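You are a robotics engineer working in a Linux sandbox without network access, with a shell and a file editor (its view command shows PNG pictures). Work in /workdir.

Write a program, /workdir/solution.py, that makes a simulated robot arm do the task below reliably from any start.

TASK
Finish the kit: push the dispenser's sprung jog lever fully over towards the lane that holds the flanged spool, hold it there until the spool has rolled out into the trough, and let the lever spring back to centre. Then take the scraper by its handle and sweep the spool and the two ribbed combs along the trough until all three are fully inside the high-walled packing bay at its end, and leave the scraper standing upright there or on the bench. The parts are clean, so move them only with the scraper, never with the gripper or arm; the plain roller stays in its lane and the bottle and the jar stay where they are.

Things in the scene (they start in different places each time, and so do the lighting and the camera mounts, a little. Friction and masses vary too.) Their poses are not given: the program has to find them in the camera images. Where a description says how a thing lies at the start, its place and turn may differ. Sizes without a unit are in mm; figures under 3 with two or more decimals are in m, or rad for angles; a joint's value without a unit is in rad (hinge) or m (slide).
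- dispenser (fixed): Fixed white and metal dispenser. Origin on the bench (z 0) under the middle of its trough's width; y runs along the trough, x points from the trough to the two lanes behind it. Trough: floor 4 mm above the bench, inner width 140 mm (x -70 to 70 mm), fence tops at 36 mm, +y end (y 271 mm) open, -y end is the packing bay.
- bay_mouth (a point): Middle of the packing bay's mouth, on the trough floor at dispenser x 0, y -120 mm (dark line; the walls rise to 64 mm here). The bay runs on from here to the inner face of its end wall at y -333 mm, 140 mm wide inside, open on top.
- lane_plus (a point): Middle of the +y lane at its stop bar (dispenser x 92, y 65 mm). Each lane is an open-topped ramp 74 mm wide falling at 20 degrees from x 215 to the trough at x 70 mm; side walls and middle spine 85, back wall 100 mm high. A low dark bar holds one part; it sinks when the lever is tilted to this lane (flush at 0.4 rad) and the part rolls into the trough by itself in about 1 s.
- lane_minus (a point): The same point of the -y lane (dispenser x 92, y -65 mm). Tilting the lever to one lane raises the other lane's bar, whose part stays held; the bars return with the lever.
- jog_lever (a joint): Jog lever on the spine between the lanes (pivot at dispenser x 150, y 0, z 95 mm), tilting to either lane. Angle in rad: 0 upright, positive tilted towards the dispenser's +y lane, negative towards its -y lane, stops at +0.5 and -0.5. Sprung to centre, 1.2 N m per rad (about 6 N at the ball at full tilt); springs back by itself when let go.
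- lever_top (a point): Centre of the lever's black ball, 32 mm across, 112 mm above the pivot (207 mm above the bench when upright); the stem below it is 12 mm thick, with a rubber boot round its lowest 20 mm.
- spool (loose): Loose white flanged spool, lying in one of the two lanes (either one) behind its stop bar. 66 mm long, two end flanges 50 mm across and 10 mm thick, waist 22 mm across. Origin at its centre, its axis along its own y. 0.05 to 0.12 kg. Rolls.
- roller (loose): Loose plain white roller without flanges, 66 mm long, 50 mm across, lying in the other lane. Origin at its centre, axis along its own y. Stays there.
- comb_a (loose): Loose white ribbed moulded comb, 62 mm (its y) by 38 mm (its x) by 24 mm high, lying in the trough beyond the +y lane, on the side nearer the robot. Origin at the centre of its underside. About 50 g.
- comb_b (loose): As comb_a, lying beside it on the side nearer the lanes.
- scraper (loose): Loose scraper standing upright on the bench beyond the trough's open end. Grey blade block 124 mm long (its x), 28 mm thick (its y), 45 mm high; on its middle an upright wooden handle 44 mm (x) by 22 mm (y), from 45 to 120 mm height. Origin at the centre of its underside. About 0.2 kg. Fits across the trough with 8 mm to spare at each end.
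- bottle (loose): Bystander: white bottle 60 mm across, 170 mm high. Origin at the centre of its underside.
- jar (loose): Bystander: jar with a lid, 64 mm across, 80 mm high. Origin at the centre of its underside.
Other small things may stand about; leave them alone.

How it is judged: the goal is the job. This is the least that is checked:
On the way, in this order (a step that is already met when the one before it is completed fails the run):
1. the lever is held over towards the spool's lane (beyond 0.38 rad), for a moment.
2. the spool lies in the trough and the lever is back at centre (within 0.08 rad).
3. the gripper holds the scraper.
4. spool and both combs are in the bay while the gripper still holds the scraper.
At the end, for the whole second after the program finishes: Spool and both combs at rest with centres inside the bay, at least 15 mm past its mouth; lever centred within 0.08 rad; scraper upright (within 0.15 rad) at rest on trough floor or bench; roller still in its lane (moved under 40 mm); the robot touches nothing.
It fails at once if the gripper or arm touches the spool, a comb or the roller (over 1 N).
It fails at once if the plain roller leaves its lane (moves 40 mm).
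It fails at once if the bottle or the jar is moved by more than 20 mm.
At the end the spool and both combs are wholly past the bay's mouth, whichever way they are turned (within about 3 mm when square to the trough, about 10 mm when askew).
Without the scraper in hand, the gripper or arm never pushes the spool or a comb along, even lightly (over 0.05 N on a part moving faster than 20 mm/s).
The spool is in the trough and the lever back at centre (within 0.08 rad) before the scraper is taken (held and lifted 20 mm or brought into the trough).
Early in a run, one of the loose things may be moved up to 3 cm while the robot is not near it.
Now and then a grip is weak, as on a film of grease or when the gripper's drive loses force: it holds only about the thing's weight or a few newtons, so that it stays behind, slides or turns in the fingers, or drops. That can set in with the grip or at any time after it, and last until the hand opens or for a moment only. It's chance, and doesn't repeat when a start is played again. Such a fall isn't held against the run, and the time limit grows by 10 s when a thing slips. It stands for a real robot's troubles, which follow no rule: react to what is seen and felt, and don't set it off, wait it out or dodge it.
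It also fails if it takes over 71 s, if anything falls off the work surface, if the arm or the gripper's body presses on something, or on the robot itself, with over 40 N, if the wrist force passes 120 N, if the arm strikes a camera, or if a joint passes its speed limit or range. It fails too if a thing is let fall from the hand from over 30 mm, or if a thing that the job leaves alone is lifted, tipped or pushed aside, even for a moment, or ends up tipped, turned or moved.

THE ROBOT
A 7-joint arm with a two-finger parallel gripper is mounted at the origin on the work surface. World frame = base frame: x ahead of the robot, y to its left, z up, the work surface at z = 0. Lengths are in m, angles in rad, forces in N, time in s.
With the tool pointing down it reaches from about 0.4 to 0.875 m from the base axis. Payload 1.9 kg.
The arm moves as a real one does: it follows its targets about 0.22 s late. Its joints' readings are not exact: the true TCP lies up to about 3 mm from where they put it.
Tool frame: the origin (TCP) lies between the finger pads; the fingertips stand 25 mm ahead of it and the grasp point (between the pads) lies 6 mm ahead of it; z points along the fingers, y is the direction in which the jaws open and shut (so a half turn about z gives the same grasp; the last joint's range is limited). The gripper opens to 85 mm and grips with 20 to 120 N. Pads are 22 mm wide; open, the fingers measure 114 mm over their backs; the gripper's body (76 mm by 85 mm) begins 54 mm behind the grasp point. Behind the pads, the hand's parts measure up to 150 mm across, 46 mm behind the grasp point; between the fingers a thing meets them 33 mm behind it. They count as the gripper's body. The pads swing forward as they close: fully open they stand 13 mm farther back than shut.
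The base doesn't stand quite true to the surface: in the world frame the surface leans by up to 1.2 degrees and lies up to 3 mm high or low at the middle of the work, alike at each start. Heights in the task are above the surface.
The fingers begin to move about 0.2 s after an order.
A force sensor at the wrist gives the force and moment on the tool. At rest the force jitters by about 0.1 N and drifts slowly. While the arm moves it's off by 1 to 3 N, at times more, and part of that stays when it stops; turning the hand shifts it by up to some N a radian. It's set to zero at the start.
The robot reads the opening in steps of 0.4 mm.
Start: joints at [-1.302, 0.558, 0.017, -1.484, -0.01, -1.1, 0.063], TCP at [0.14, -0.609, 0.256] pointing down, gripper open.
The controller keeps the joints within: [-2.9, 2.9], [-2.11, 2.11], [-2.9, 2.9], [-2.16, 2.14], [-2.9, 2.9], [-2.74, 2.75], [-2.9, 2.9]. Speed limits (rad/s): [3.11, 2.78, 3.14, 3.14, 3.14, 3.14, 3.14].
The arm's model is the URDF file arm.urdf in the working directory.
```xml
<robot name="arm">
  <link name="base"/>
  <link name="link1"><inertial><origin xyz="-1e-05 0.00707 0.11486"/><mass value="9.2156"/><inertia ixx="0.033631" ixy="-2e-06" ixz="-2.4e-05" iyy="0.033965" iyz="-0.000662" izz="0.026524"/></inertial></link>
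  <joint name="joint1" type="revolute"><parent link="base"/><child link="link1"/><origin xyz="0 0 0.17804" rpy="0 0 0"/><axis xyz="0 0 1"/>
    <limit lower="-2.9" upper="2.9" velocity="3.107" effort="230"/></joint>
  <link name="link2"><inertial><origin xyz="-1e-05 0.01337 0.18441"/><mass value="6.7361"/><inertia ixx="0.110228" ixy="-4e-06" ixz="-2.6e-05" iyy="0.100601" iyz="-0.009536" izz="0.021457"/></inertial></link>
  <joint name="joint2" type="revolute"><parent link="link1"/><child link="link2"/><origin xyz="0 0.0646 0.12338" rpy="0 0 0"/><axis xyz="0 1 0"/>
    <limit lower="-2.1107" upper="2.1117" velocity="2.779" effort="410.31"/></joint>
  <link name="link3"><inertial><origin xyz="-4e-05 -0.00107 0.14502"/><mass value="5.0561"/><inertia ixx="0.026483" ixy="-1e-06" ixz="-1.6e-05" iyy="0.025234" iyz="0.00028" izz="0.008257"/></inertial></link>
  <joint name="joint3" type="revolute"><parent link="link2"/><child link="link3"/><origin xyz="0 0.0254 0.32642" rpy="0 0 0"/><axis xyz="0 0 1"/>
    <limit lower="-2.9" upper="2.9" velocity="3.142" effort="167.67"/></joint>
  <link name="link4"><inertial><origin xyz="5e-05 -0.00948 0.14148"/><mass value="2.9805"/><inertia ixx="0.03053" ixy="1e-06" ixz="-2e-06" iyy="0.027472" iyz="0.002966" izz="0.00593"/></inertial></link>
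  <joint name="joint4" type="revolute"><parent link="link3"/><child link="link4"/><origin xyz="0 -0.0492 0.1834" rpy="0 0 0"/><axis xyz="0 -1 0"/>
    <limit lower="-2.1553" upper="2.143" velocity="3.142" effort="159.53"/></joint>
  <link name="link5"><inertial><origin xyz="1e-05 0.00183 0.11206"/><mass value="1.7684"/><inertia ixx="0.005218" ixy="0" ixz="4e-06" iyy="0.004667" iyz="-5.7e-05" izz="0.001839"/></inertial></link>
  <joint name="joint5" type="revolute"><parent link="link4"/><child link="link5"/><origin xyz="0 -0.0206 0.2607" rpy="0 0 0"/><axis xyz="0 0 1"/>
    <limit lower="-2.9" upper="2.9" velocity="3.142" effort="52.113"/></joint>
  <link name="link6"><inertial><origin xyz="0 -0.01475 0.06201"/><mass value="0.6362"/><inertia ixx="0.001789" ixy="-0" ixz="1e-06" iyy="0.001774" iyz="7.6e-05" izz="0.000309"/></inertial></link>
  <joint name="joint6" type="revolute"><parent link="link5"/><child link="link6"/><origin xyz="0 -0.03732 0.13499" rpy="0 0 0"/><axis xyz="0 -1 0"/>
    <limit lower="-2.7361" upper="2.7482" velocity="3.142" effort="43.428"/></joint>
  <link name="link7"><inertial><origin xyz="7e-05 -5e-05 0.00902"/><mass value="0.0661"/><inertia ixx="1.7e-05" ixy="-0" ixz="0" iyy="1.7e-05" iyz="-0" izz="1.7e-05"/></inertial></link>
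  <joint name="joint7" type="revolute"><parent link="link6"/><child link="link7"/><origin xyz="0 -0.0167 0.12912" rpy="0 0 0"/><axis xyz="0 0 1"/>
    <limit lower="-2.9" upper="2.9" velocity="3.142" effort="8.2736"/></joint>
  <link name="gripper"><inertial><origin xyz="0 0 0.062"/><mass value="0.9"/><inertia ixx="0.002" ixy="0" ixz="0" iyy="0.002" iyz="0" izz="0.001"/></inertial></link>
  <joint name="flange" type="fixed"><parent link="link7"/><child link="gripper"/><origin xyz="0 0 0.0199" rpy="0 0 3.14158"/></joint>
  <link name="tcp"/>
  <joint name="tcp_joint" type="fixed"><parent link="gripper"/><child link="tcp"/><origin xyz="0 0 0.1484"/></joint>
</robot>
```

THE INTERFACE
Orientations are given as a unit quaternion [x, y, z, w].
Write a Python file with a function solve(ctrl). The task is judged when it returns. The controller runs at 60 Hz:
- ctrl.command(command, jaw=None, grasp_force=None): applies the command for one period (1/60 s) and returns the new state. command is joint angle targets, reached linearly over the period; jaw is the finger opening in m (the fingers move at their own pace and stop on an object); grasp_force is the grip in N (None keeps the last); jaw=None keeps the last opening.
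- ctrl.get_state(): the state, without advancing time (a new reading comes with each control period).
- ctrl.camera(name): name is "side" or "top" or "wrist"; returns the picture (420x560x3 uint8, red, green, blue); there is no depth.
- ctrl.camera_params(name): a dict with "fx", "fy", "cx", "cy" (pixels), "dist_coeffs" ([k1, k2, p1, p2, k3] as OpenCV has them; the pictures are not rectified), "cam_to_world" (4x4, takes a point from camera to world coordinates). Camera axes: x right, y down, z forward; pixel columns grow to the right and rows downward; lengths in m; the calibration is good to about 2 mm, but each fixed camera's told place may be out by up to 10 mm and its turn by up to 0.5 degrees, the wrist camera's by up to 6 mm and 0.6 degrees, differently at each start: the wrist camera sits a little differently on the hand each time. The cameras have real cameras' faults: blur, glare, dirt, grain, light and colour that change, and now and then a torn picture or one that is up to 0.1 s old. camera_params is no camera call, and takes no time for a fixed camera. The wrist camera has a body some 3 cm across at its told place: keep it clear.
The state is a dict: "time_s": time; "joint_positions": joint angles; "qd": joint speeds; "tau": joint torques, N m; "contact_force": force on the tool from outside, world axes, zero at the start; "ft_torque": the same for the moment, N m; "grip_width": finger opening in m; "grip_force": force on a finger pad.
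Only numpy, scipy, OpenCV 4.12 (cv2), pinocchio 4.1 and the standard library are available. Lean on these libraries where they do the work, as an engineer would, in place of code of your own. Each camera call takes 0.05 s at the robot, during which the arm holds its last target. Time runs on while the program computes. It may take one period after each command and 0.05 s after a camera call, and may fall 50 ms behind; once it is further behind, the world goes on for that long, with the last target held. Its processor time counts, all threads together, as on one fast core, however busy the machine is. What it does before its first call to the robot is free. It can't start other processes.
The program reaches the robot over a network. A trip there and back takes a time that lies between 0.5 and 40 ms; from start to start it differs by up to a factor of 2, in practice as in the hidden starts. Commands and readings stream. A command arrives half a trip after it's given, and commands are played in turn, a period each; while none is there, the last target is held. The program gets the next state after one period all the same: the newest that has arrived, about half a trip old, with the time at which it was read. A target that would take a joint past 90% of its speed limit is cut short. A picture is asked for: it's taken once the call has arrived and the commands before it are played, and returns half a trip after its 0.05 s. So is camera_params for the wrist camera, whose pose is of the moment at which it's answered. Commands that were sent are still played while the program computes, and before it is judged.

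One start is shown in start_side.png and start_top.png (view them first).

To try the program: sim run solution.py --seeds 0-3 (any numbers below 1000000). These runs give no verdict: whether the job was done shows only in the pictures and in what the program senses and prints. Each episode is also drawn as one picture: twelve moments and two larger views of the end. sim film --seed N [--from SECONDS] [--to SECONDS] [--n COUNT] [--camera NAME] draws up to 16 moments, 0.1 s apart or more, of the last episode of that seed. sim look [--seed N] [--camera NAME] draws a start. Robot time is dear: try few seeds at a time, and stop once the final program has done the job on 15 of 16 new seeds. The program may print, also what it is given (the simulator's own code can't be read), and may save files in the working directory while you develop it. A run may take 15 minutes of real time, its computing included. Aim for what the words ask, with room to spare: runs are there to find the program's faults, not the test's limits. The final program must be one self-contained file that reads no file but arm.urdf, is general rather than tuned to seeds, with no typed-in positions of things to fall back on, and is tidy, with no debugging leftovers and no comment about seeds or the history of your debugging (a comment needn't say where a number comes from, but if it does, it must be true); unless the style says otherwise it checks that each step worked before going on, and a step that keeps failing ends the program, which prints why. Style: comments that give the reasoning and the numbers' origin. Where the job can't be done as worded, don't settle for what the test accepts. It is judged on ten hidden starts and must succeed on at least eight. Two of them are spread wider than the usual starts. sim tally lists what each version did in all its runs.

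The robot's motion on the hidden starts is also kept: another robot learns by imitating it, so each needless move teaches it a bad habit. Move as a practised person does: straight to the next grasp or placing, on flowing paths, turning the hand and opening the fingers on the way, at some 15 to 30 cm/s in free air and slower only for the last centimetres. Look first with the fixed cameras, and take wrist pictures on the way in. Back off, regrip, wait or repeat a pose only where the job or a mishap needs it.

View /workdir/start_side.png

View /workdir/start_top.png

```bash
cd /workdir; ls -la; sim --help; sim run --help; sim look --help; sim film --help; nproc; python -V
```

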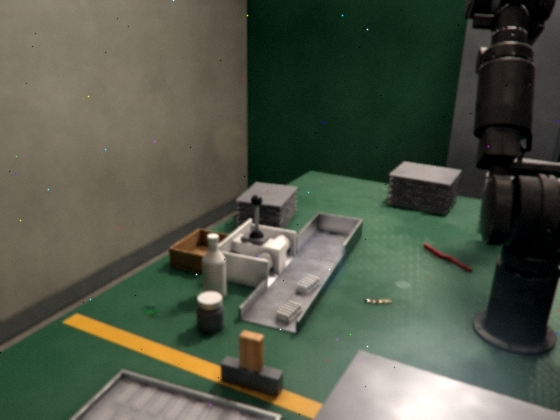

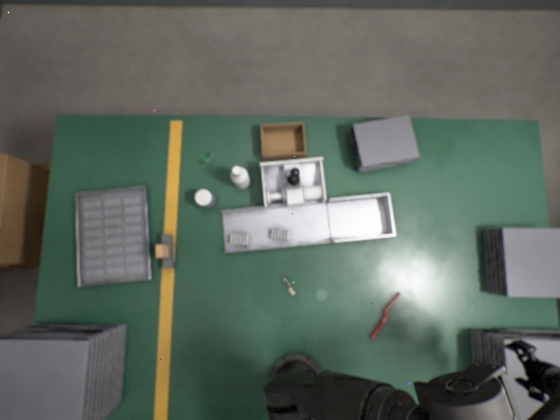

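```text
total 564
drwxr-xr-x  3 agent agent   4096 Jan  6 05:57 .
drwxr-xr-x 23 root  root    4096 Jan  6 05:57 ..
-rw-r--r--  1 agent agent   3485 Jan  1  1970 arm.urdf
drwxr-xr-x  2 agent agent   4096 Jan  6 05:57 pics
-rw-r--r--  1 agent agent 322502 Jan  1  1970 start_side.png
-rw-r--r--  1 agent agent 236741 Jan  1  1970 start_top.png
usage: sim [-h] {run,look,film,tally} ...

positional arguments:
  {run,look,film,tally}

options:
  -h, --help            show this help message and exit
usage: sim run [-h] [--seeds SEEDS] [--film] program

positional arguments:
  program

options:
  -h, --help     show this help message and exit
  --seeds SEEDS
  --film
usage: sim look [-h] [--seed SEED] [--camera CAMERA]

options:
  -h, --help       show this help message and exit
  --seed SEED
  --camera CAMERA
usage: sim film [-h] [--seed SEED] [--from START] [--to STOP] [--n N]
                [--camera CAMERA]

options:
  -h, --help       show this help message and exit
  --seed SEED
  --from START
  --to STOP
  --n N
  --camera CAMERA
4
Python 3.13.15
```

```bash
cd /workdir; ls -la . pics; sim tally; for s in 0 1 2; do sim look --seed $s; done; sim look --seed 0 --camera wrist; ls pics; python -c "import matplotlib; print('mpl')"; python -c "import mujoco"
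```

```text
.:
total 564
drwxr-xr-x  3 agent agent   4096 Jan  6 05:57 .
drwxr-xr-x 23 root  root    4096 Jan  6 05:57 ..
-rw-r--r--  1 agent agent   3485 Jan  1  1970 arm.urdf
drwxr-xr-x  2 agent agent   4096 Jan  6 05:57 pics
-rw-r--r--  1 agent agent 322502 Jan  1  1970 start_side.png
-rw-r--r--  1 agent agent 236741 Jan  1  1970 start_top.png

pics:
total 8
drwxr-xr-x 2 agent agent 4096 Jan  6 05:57 .
drwxr-xr-x 3 agent agent 4096 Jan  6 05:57 ..
no runs yet
picture: /workdir/pics/look_1.png
picture: /workdir/pics/look_2.png
picture: /workdir/pics/look_3.png
picture: /workdir/pics/look_4.png
look_1.png
look_2.png
look_3.png
look_4.png
Traceback (most recent call last):
  File "<string>", line 1, in <module>
    import matplotlib; print('mpl')
    ^^^^^^^^^^^^^^^^^
ModuleNotFoundError: No module named 'matplotlib'
```

View /workdir/pics/look_1.png

View /workdir/pics/look_2.png

View /workdir/pics/look_4.png

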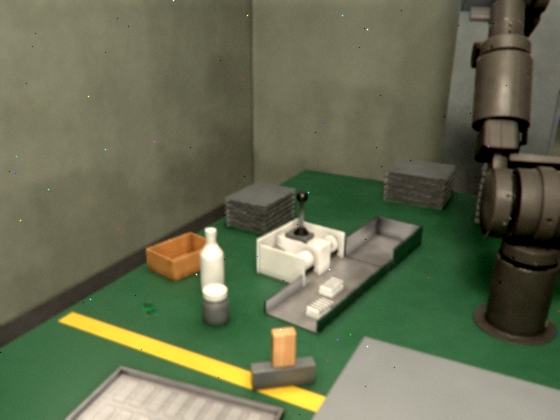

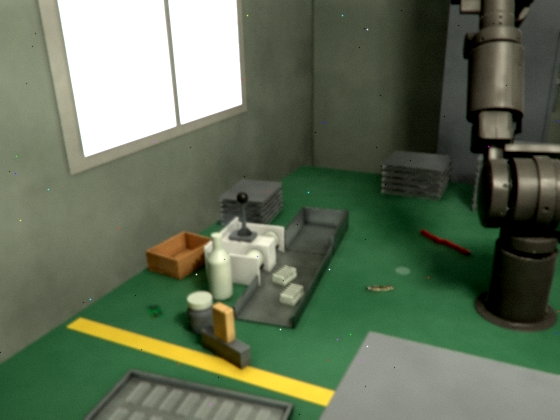

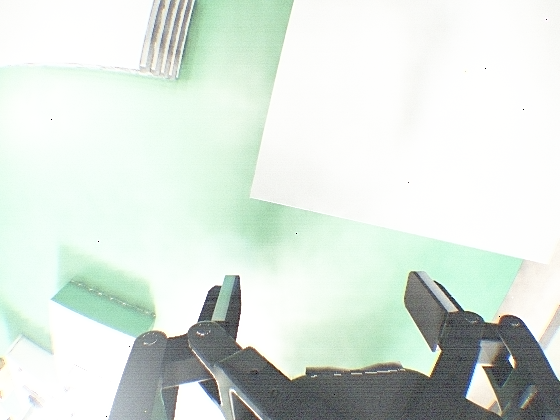

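```bash
cd /workdir; mkdir -p dev data; cat > dev/cap.py <<'E'
import numpy as np, pickle, os, time
def solve(ctrl):
    d={'state':ctrl.get_state()}
    for n in ('top','side','wrist'):
        d[n]=[ctrl.camera(n) for _ in range(3 if n!='wrist' else 1)]
        d[n+'_p']=ctrl.camera_params(n)
    k='%08d'%(abs(d['top_p']['cam_to_world'][0][3])*1e8%1e8)
    pickle.dump(d,open('/workdir/data/cap_%s.pkl'%k,'wb'))
    print('KEY',k, ctrl.get_state()['time_s'])
E
time sim run dev/cap.py --seeds 0-11 | tee dev/cap.log; ls data
```

```text
seed 0: ran (1.84 s)
  peaks (forces smoothed over 0.04 s; joint_speed as a share of its limit): {'wrist_N': 0.02, 'joint_speed': 0.0}
  printed:
    KEY 45590164 0.5333
seed 1: ran (1.94 s)
  peaks (forces smoothed over 0.04 s; joint_speed as a share of its limit): {'wrist_N': 0.02, 'joint_speed': 0.0}
  printed:
    KEY 43365208 0.625
seed 2: ran (1.91 s)
  peaks (forces smoothed over 0.04 s; joint_speed as a share of its limit): {'wrist_N': 0.02, 'joint_speed': 0.0}
  printed:
    KEY 44869841 0.5917
seed 3: ran (1.9 s)
  peaks (forces smoothed over 0.04 s; joint_speed as a share of its limit): {'wrist_N': 0.02, 'joint_speed': 0.0}
  printed:
    KEY 46126113 0.5833
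seed 4: ran (1.84 s)
  peaks (forces smoothed over 0.04 s; joint_speed as a share of its limit): {'wrist_N': 0.02, 'joint_speed': 0.0}
  printed:
    KEY 43554551 0.5333
seed 5: ran (1.82 s)
  peaks (forces smoothed over 0.04 s; joint_speed as a share of its limit): {'wrist_N': 0.02, 'joint_speed': 0.0}
  printed:
    KEY 44557559 0.5167
seed 6: ran (1.92 s)
  peaks (forces smoothed over 0.04 s; joint_speed as a share of its limit): {'wrist_N': 0.02, 'joint_speed': 0.0}
  printed:
    KEY 47102881 0.6083
seed 7: ran (1.9 s)
  peaks (forces smoothed over 0.04 s; joint_speed as a share of its limit): {'wrist_N': 0.02, 'joint_speed': 0.0}
  printed:
    KEY 42927390 0.5833
seed 8: ran (1.96 s)
  peaks (forces smoothed over 0.04 s; joint_speed as a share of its limit): {'wrist_N': 0.02, 'joint_speed': 0.0}
  printed:
    KEY 46758316 0.6417
seed 9: ran (1.93 s)
  peaks (forces smoothed over 0.04 s; joint_speed as a share of its limit): {'wrist_N': 0.02, 'joint_speed': 0.0}
  printed:
    KEY 44870130 0.6167
seed 10: ran (1.84 s)
  peaks (forces smoothed over 0.04 s; joint_speed as a share of its limit): {'wrist_N': 0.02, 'joint_speed': 0.0}
  printed:
    KEY 47296007 0.5333
seed 11: ran (1.96 s)
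  peaks (forces smoothed over 0.04 s; joint_speed as a share of its limit): {'wrist_N': 0.02, 'joint_speed': 0.0}
  printed:
    KEY 44064503 0.6417
12 run
cap_42927390.pkl
cap_43365208.pkl
cap_43554551.pkl
cap_44064503.pkl
cap_44557559.pkl
cap_44869841.pkl
cap_44870130.pkl
cap_45590164.pkl
cap_46126113.pkl
cap_46758316.pkl
cap_47102881.pkl
cap_47296007.pkl

real	0m38.168s
user	0m0.047s
sys	0m0.016s
```

```bash
cd /workdir; i=0; for k in $(grep KEY dev/cap.log | awk '{print $2}'); do mv data/cap_$k.pkl data/s$i.pkl; i=$((i+1)); done
cat > dev/v.py <<'E'
import pickle,numpy as np,cv2
np.set_printoptions(precision=4,suppress=True)
D=[pickle.load(open(f'data/s{i}.pkl','rb')) for i in range(12)]
for d in D[:3]:
    for n in('top','side','wrist'): print(n,{k:np.array(v) for k,v in d[n+'_p'].items()})
print(D[0]['state'])
t=[cv2.resize(d['top'][0][100:310,120:440],None,fx=2,fy=2,interpolation=cv2.INTER_CUBIC) for d in D]
cv2.imwrite('pics/tops.png',np.vstack([np.hstack(t[i:i+3]) for i in range(0,12,3)])[...,::-1])
t=[cv2.resize(d['side'][0][180:420,120:440],None,fx=2,fy=2,interpolation=cv2.INTER_CUBIC) for d in D]
cv2.imwrite('pics/sides.png',np.vstack([np.hstack(t[i:i+3]) for i in range(0,12,3)])[...,::-1])
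E
python dev/v.py
```

View /workdir/pics/tops.png

View /workdir/pics/sides.png

```text
top {'fx': array(342.8338), 'fy': array(342.3788), 'cx': array(279.4825), 'cy': array(208.345), 'dist_coeffs': array([-0.0513,  0.063 , -0.0003,  0.0013, -0.0217]), 'cam_to_world': array([[-0.0102, -0.993 ,  0.1176,  0.4559],
       [-0.9998,  0.0119,  0.0133,  0.0154],
       [-0.0146, -0.1174, -0.993 ,  1.2741],
       [ 0.    ,  0.    ,  0.    ,  1.    ]])}
side {'fx': array(532.35), 'fy': array(532.35), 'cx': array(284.8667), 'cy': array(227.), 'dist_coeffs': array([-0.0055,  0.    ,  0.    ,  0.    ,  0.    ]), 'cam_to_world': array([[-0.8946, -0.198 ,  0.4007,  0.0227],
       [-0.4464,  0.3526, -0.8224,  1.1959],
       [ 0.0216, -0.9146, -0.4038,  0.699 ],
       [ 0.    ,  0.    ,  0.    ,  1.    ]])}
wrist {'fx': array(299.705), 'fy': array(297.3425), 'cx': array(279.5), 'cy': array(209.5), 'dist_coeffs': array([-0.1879,  0.02  ,  0.    ,  0.    ,  0.    ]), 'cam_to_world': array([[-0.9744, -0.2128, -0.0729,  0.179 ],
       [-0.2249,  0.9226,  0.3135, -0.6848],
       [ 0.0005,  0.3219, -0.9468,  0.373 ],
       [ 0.    ,  0.    ,  0.    ,  1.    ]])}
top {'fx': array(342.8338), 'fy': array(342.3788), 'cx': array(279.4825), 'cy': array(208.345), 'dist_coeffs': array([-0.0513,  0.063 , -0.0003,  0.0013, -0.0217]), 'cam_to_world': array([[-0.02  , -0.9917,  0.127 ,  0.4337],
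       [-0.9996,  0.0227,  0.0196,  0.0272],
       [-0.0223, -0.1265, -0.9917,  1.2924],
       [ 0.    ,  0.    ,  0.    ,  1.    ]])}
side {'fx': array(532.35), 'fy': array(532.35), 'cx': array(284.8667), 'cy': array(227.), 'dist_coeffs': array([-0.0055,  0.    ,  0.    ,  0.    ,  0.    ]), 'cam_to_world': array([[-0.9041, -0.161 ,  0.3959,  0.0226],
       [-0.4271,  0.3748, -0.8229,  1.2096],
       [-0.0159, -0.913 , -0.4076,  0.7141],
       [ 0.    ,  0.    ,  0.    ,  1.    ]])}
wrist {'fx': array(299.705), 'fy': array(297.3425), 'cx': array(279.5), 'cy': array(209.5), 'dist_coeffs': array([-0.1879,  0.02  ,  0.    ,  0.    ,  0.    ]), 'cam_to_world': array([[-0.9744, -0.2128, -0.0729,  0.179 ],
       [-0.2249,  0.9226,  0.3135, -0.6848],
       [ 0.0005,  0.3219, -0.9468,  0.373 ],
       [ 0.    ,  0.    ,  0.    ,  1.    ]])}
top {'fx': array(342.8338), 'fy': array(342.3788), 'cx': array(279.4825), 'cy': array(208.345), 'dist_coeffs': array([-0.0513,  0.063 , -0.0003,  0.0013, -0.0217]), 'cam_to_world': array([[ 0.014 , -0.9922,  0.1241,  0.4487],
       [-0.9999, -0.0151, -0.0074,  0.0421],
       [ 0.0093, -0.1239, -0.9922,  1.3023],
       [ 0.    ,  0.    ,  0.    ,  1.    ]])}
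side {'fx': array(532.35), 'fy': array(532.35), 'cx': array(284.8667), 'cy': array(227.), 'dist_coeffs': array([-0.0055,  0.    ,  0.    ,  0.    ,  0.    ]), 'cam_to_world': array([[-0.8951, -0.1875,  0.4045,  0.0202],
       [-0.4459,  0.3691, -0.8154,  1.2156],
       [ 0.0036, -0.9103, -0.414 ,  0.7367],
       [ 0.    ,  0.    ,  0.    ,  1.    ]])}
wrist {'fx': array(299.705), 'fy': array(297.3425), 'cx': array(279.5), 'cy': array(209.5), 'dist_coeffs': array([-0.1879,  0.02  ,  0.    ,  0.    ,  0.    ]), 'cam_to_world': array([[-0.9744, -0.2128, -0.0729,  0.179 ],
       [-0.2249,  0.9226,  0.3135, -0.6848],
       [ 0.0005,  0.3219, -0.9468,  0.373 ],
       [ 0.    ,  0.    ,  0.    ,  1.    ]])}
{'time_s': 0.0, 'joint_positions': array([-1.3018,  0.5589,  0.0174, -1.4848, -0.0102, -1.0996,  0.0626]), 'qd': array([-0.001 , -0.0003, -0.0008, -0.0001,  0.0003,  0.0019,  0.0001]), 'tau': array([  0.1061, -49.7177,  -2.2615,  15.1371,  -0.7099,   0.0253,
         0.0041]), 'contact_force': array([0., 0., 0.]), 'ft_torque': array([-0.0032, -0.0021, -0.0048]), 'grip_force': 0.0, 'grip_width': 0.08529300000000001}
```

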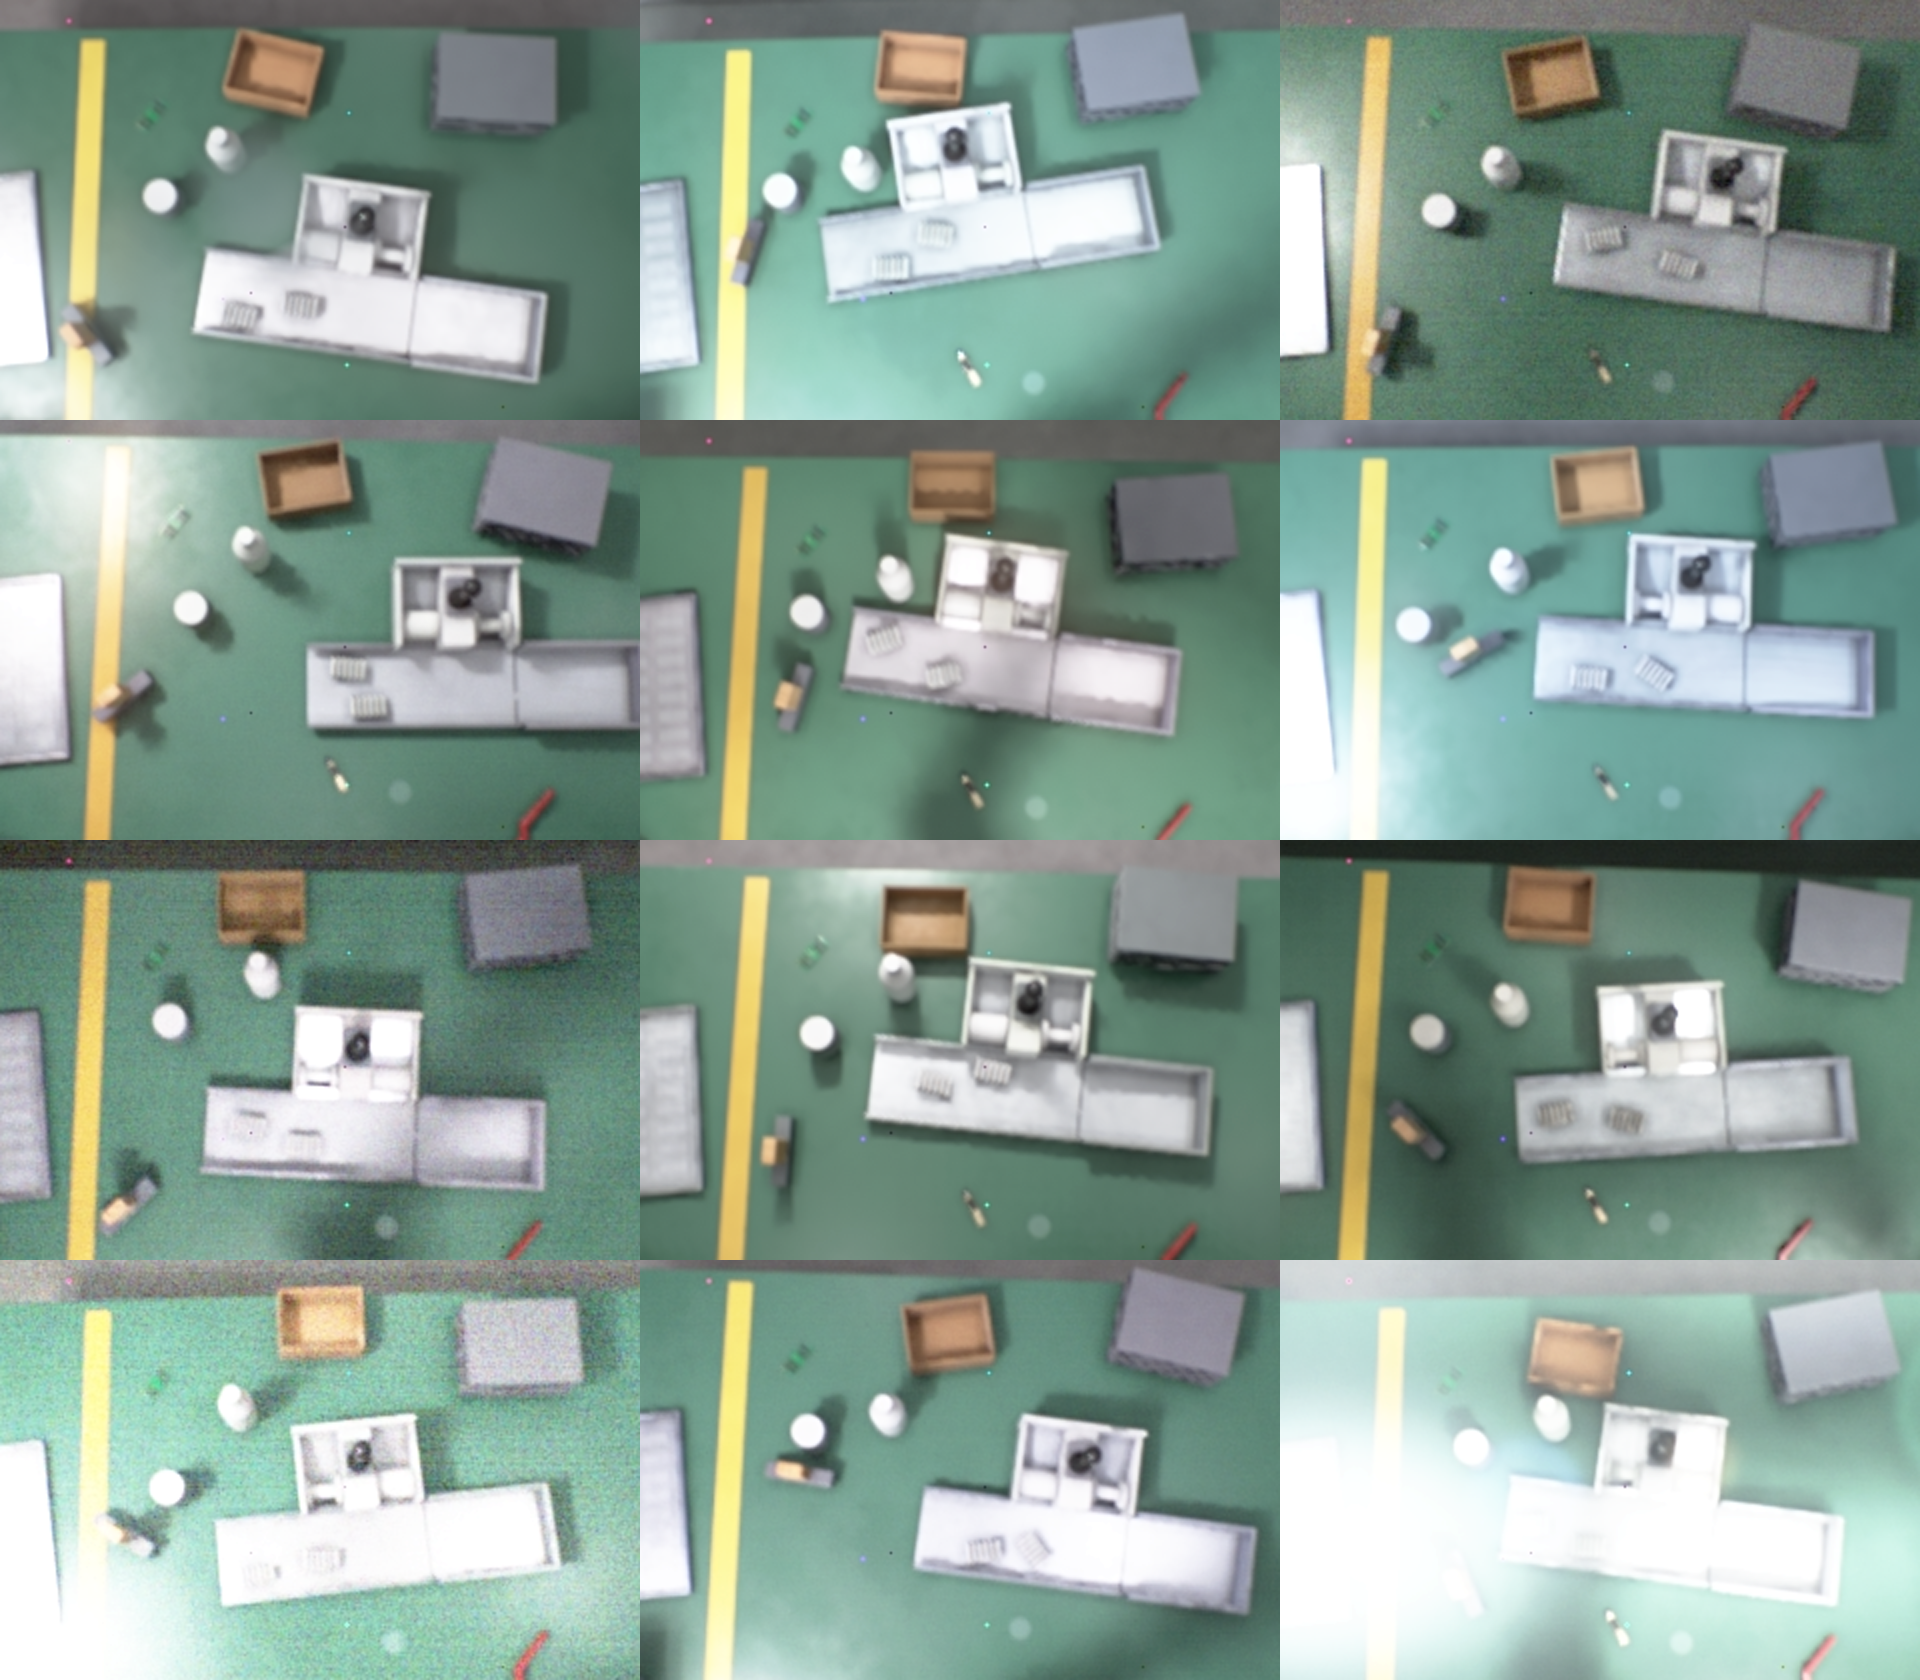

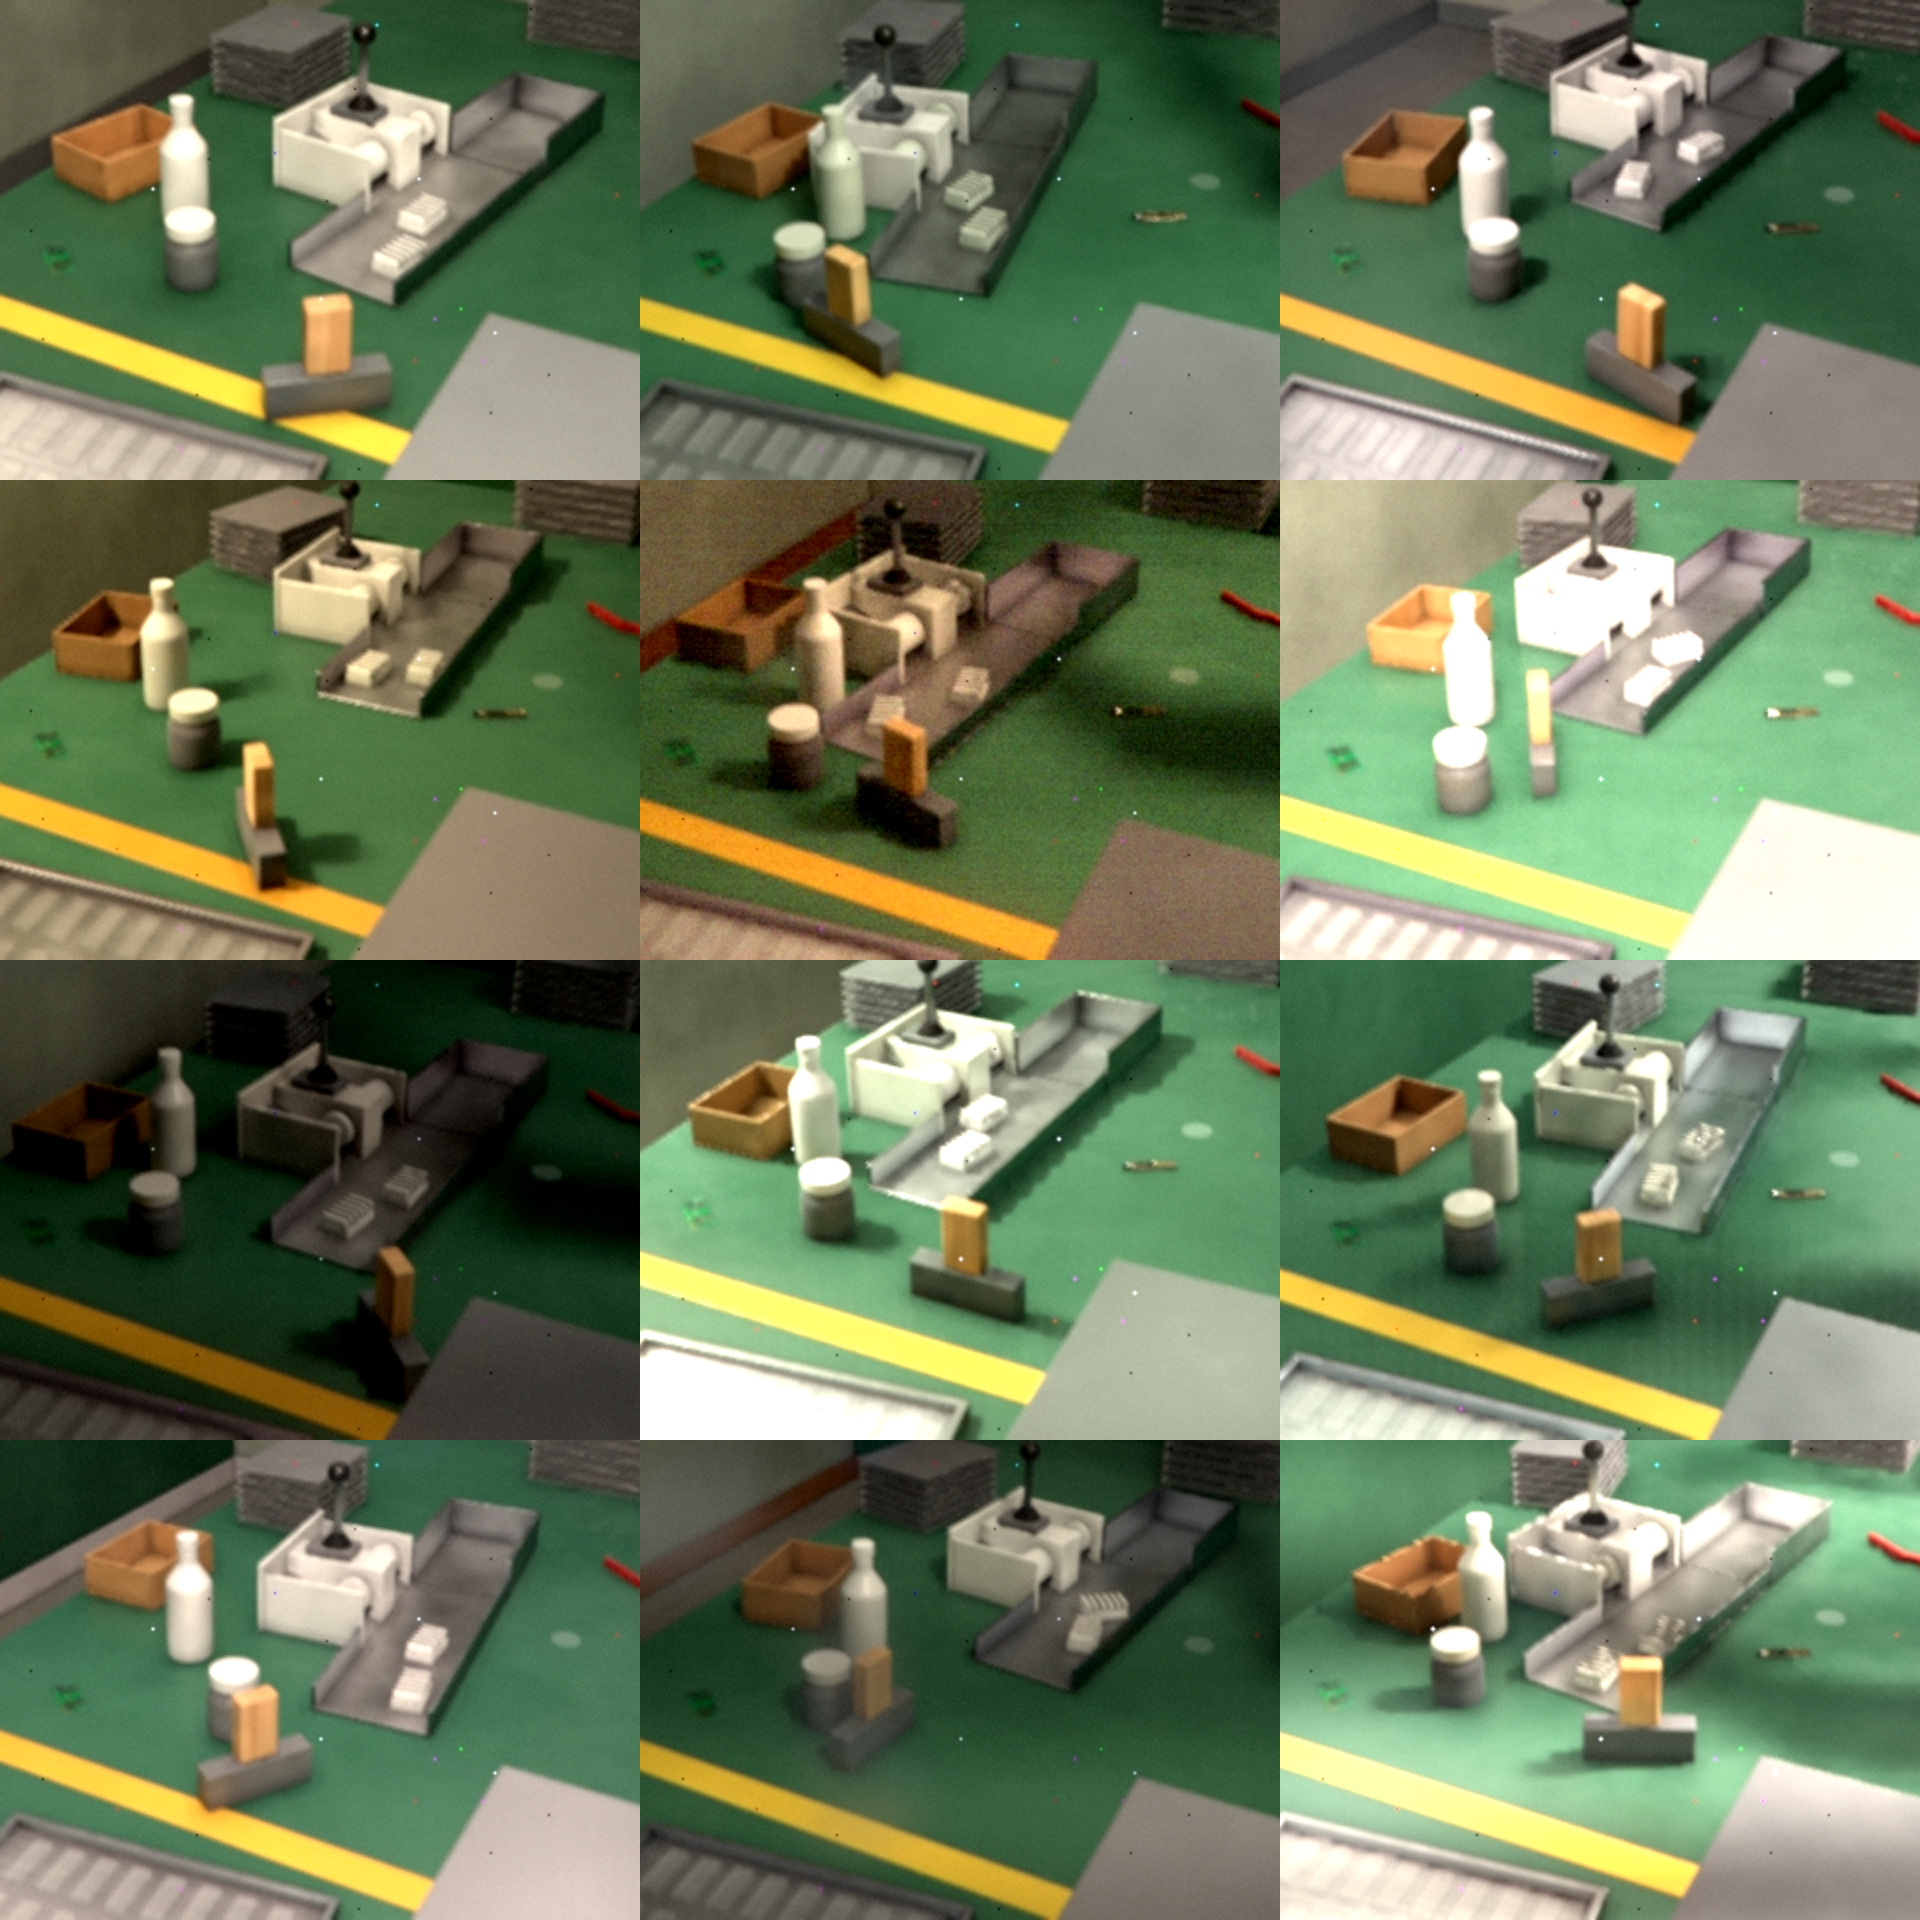

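```bash
cd /workdir; cat > dev/survey.py <<'E'
import numpy as np, pickle, pinocchio as pin
M=pin.buildModelFromUrdf('arm.urdf');D=M.createData();F=M.getFrameId('tcp')
def fk(q):
    pin.framesForwardKinematics(M,D,q);return D.oMf[F].homogeneous.copy()
def down(p,yaw):
    c,s=np.cos(yaw),np.sin(yaw);T=np.eye(4);T[:3,:3]=[[c,s,0],[s,-c,0],[0,0,-1]];T[:3,3]=p;return T
def ik(T,q):
    q=q.copy()
    for _ in range(5):
        A=fk(q);e=np.r_[T[:3,3]-A[:3,3],pin.log3(T[:3,:3]@A[:3,:3].T)]
        J=pin.computeFrameJacobian(M,D,q,F,pin.LOCAL_WORLD_ALIGNED);J[:,2]=0
        q+=J.T@np.linalg.solve(J@J.T+1e-6*np.eye(6),e)
    return q
def solve(ctrl):
    s=ctrl.get_state();q=np.array(s['joint_positions']);T=fk(q);print(T.round(3))
    print((np.linalg.inv(T)@np.array(ctrl.camera_params('wrist')['cam_to_world'])).round(4))
    cur=np.r_[T[:3,3],np.arctan2(T[1,0],T[0,0])];y0=cur[3]+1.36;y0=round(y0/np.pi)*np.pi
    out=[];log=[]
    for g in [(.55,-.15,.30,0),(.60,0,.28,0),(.58,-.05,.28,1.4),(.58,-.05,.28,-1.4),(.5,.15,.2,0),(.46,.42,.24,0),(.46,.45,.19,.6)]:
        g=np.array(g)+[0,0,0,y0];n=int(60*max(np.linalg.norm((g-cur)[:3])/.25,abs(g-cur)[3]/1.3,.8))
        for i in range(n+35):
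            u=min(1,(i+1)/n);u=u*u*(3-2*u);p=cur+(g-cur)*u;q=ik(down(p[:3],p[3]),q);s=ctrl.command(q);log.append((q,s))
            if i==int(n*.7): out.append((ctrl.camera('wrist'),ctrl.get_state(),ctrl.camera_params('wrist'),'move'))
        cur=g;out.append((ctrl.camera('wrist'),ctrl.get_state(),ctrl.camera_params('wrist'),'still'))
    pickle.dump((out,log),open('/workdir/data/survey.pkl','wb'))
E
sim run dev/survey.py --seeds 0; cat > dev/v.py <<'E'
import pickle,numpy as np,cv2
o,l=pickle.load(open('data/survey.pkl','rb'))
t=[x[0] for x in o if x[3]=='still']+[o[0][0],o[10][0]]
cv2.imwrite('pics/a.png',np.vstack([np.hstack(t[i:i+3]) for i in range(0,9,3)])[...,::-1])
D=[pickle.load(open(f'data/s{i}.pkl','rb')) for i in range(12)]
t=[d['wrist'][0] for d in D]
cv2.imwrite('pics/b.png',np.vstack([np.hstack(t[i:i+3]) for i in range(0,12,3)])[...,::-1])
E
python dev/v.py
```

View /workdir/pics/a.png

View /workdir/pics/b.png

```text
seed 0: ran (16.27 s)
  peaks (forces smoothed over 0.04 s; joint_speed as a share of its limit): {'wrist_N': 1.36, 'joint_speed': 0.61}
  printed:
    [[ 0.224 -0.975 -0.     0.14 ]
     [-0.975 -0.224  0.002 -0.609]
     [-0.002 -0.    -1.     0.255]
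     [ 0.     0.     0.     1.   ]]
    [[ 1.100e-03 -9.473e-01 -3.204e-01  8.260e-02]
     [ 1.000e+00  8.000e-04  8.000e-04 -2.110e-02]
     [-5.000e-04 -3.204e-01  9.473e-01 -1.177e-01]
     [ 0.000e+00  0.000e+00  0.000e+00  1.000e+00]]
seed 0 drawn, picture: /workdir/pics/film_13_0.png
1 run
```

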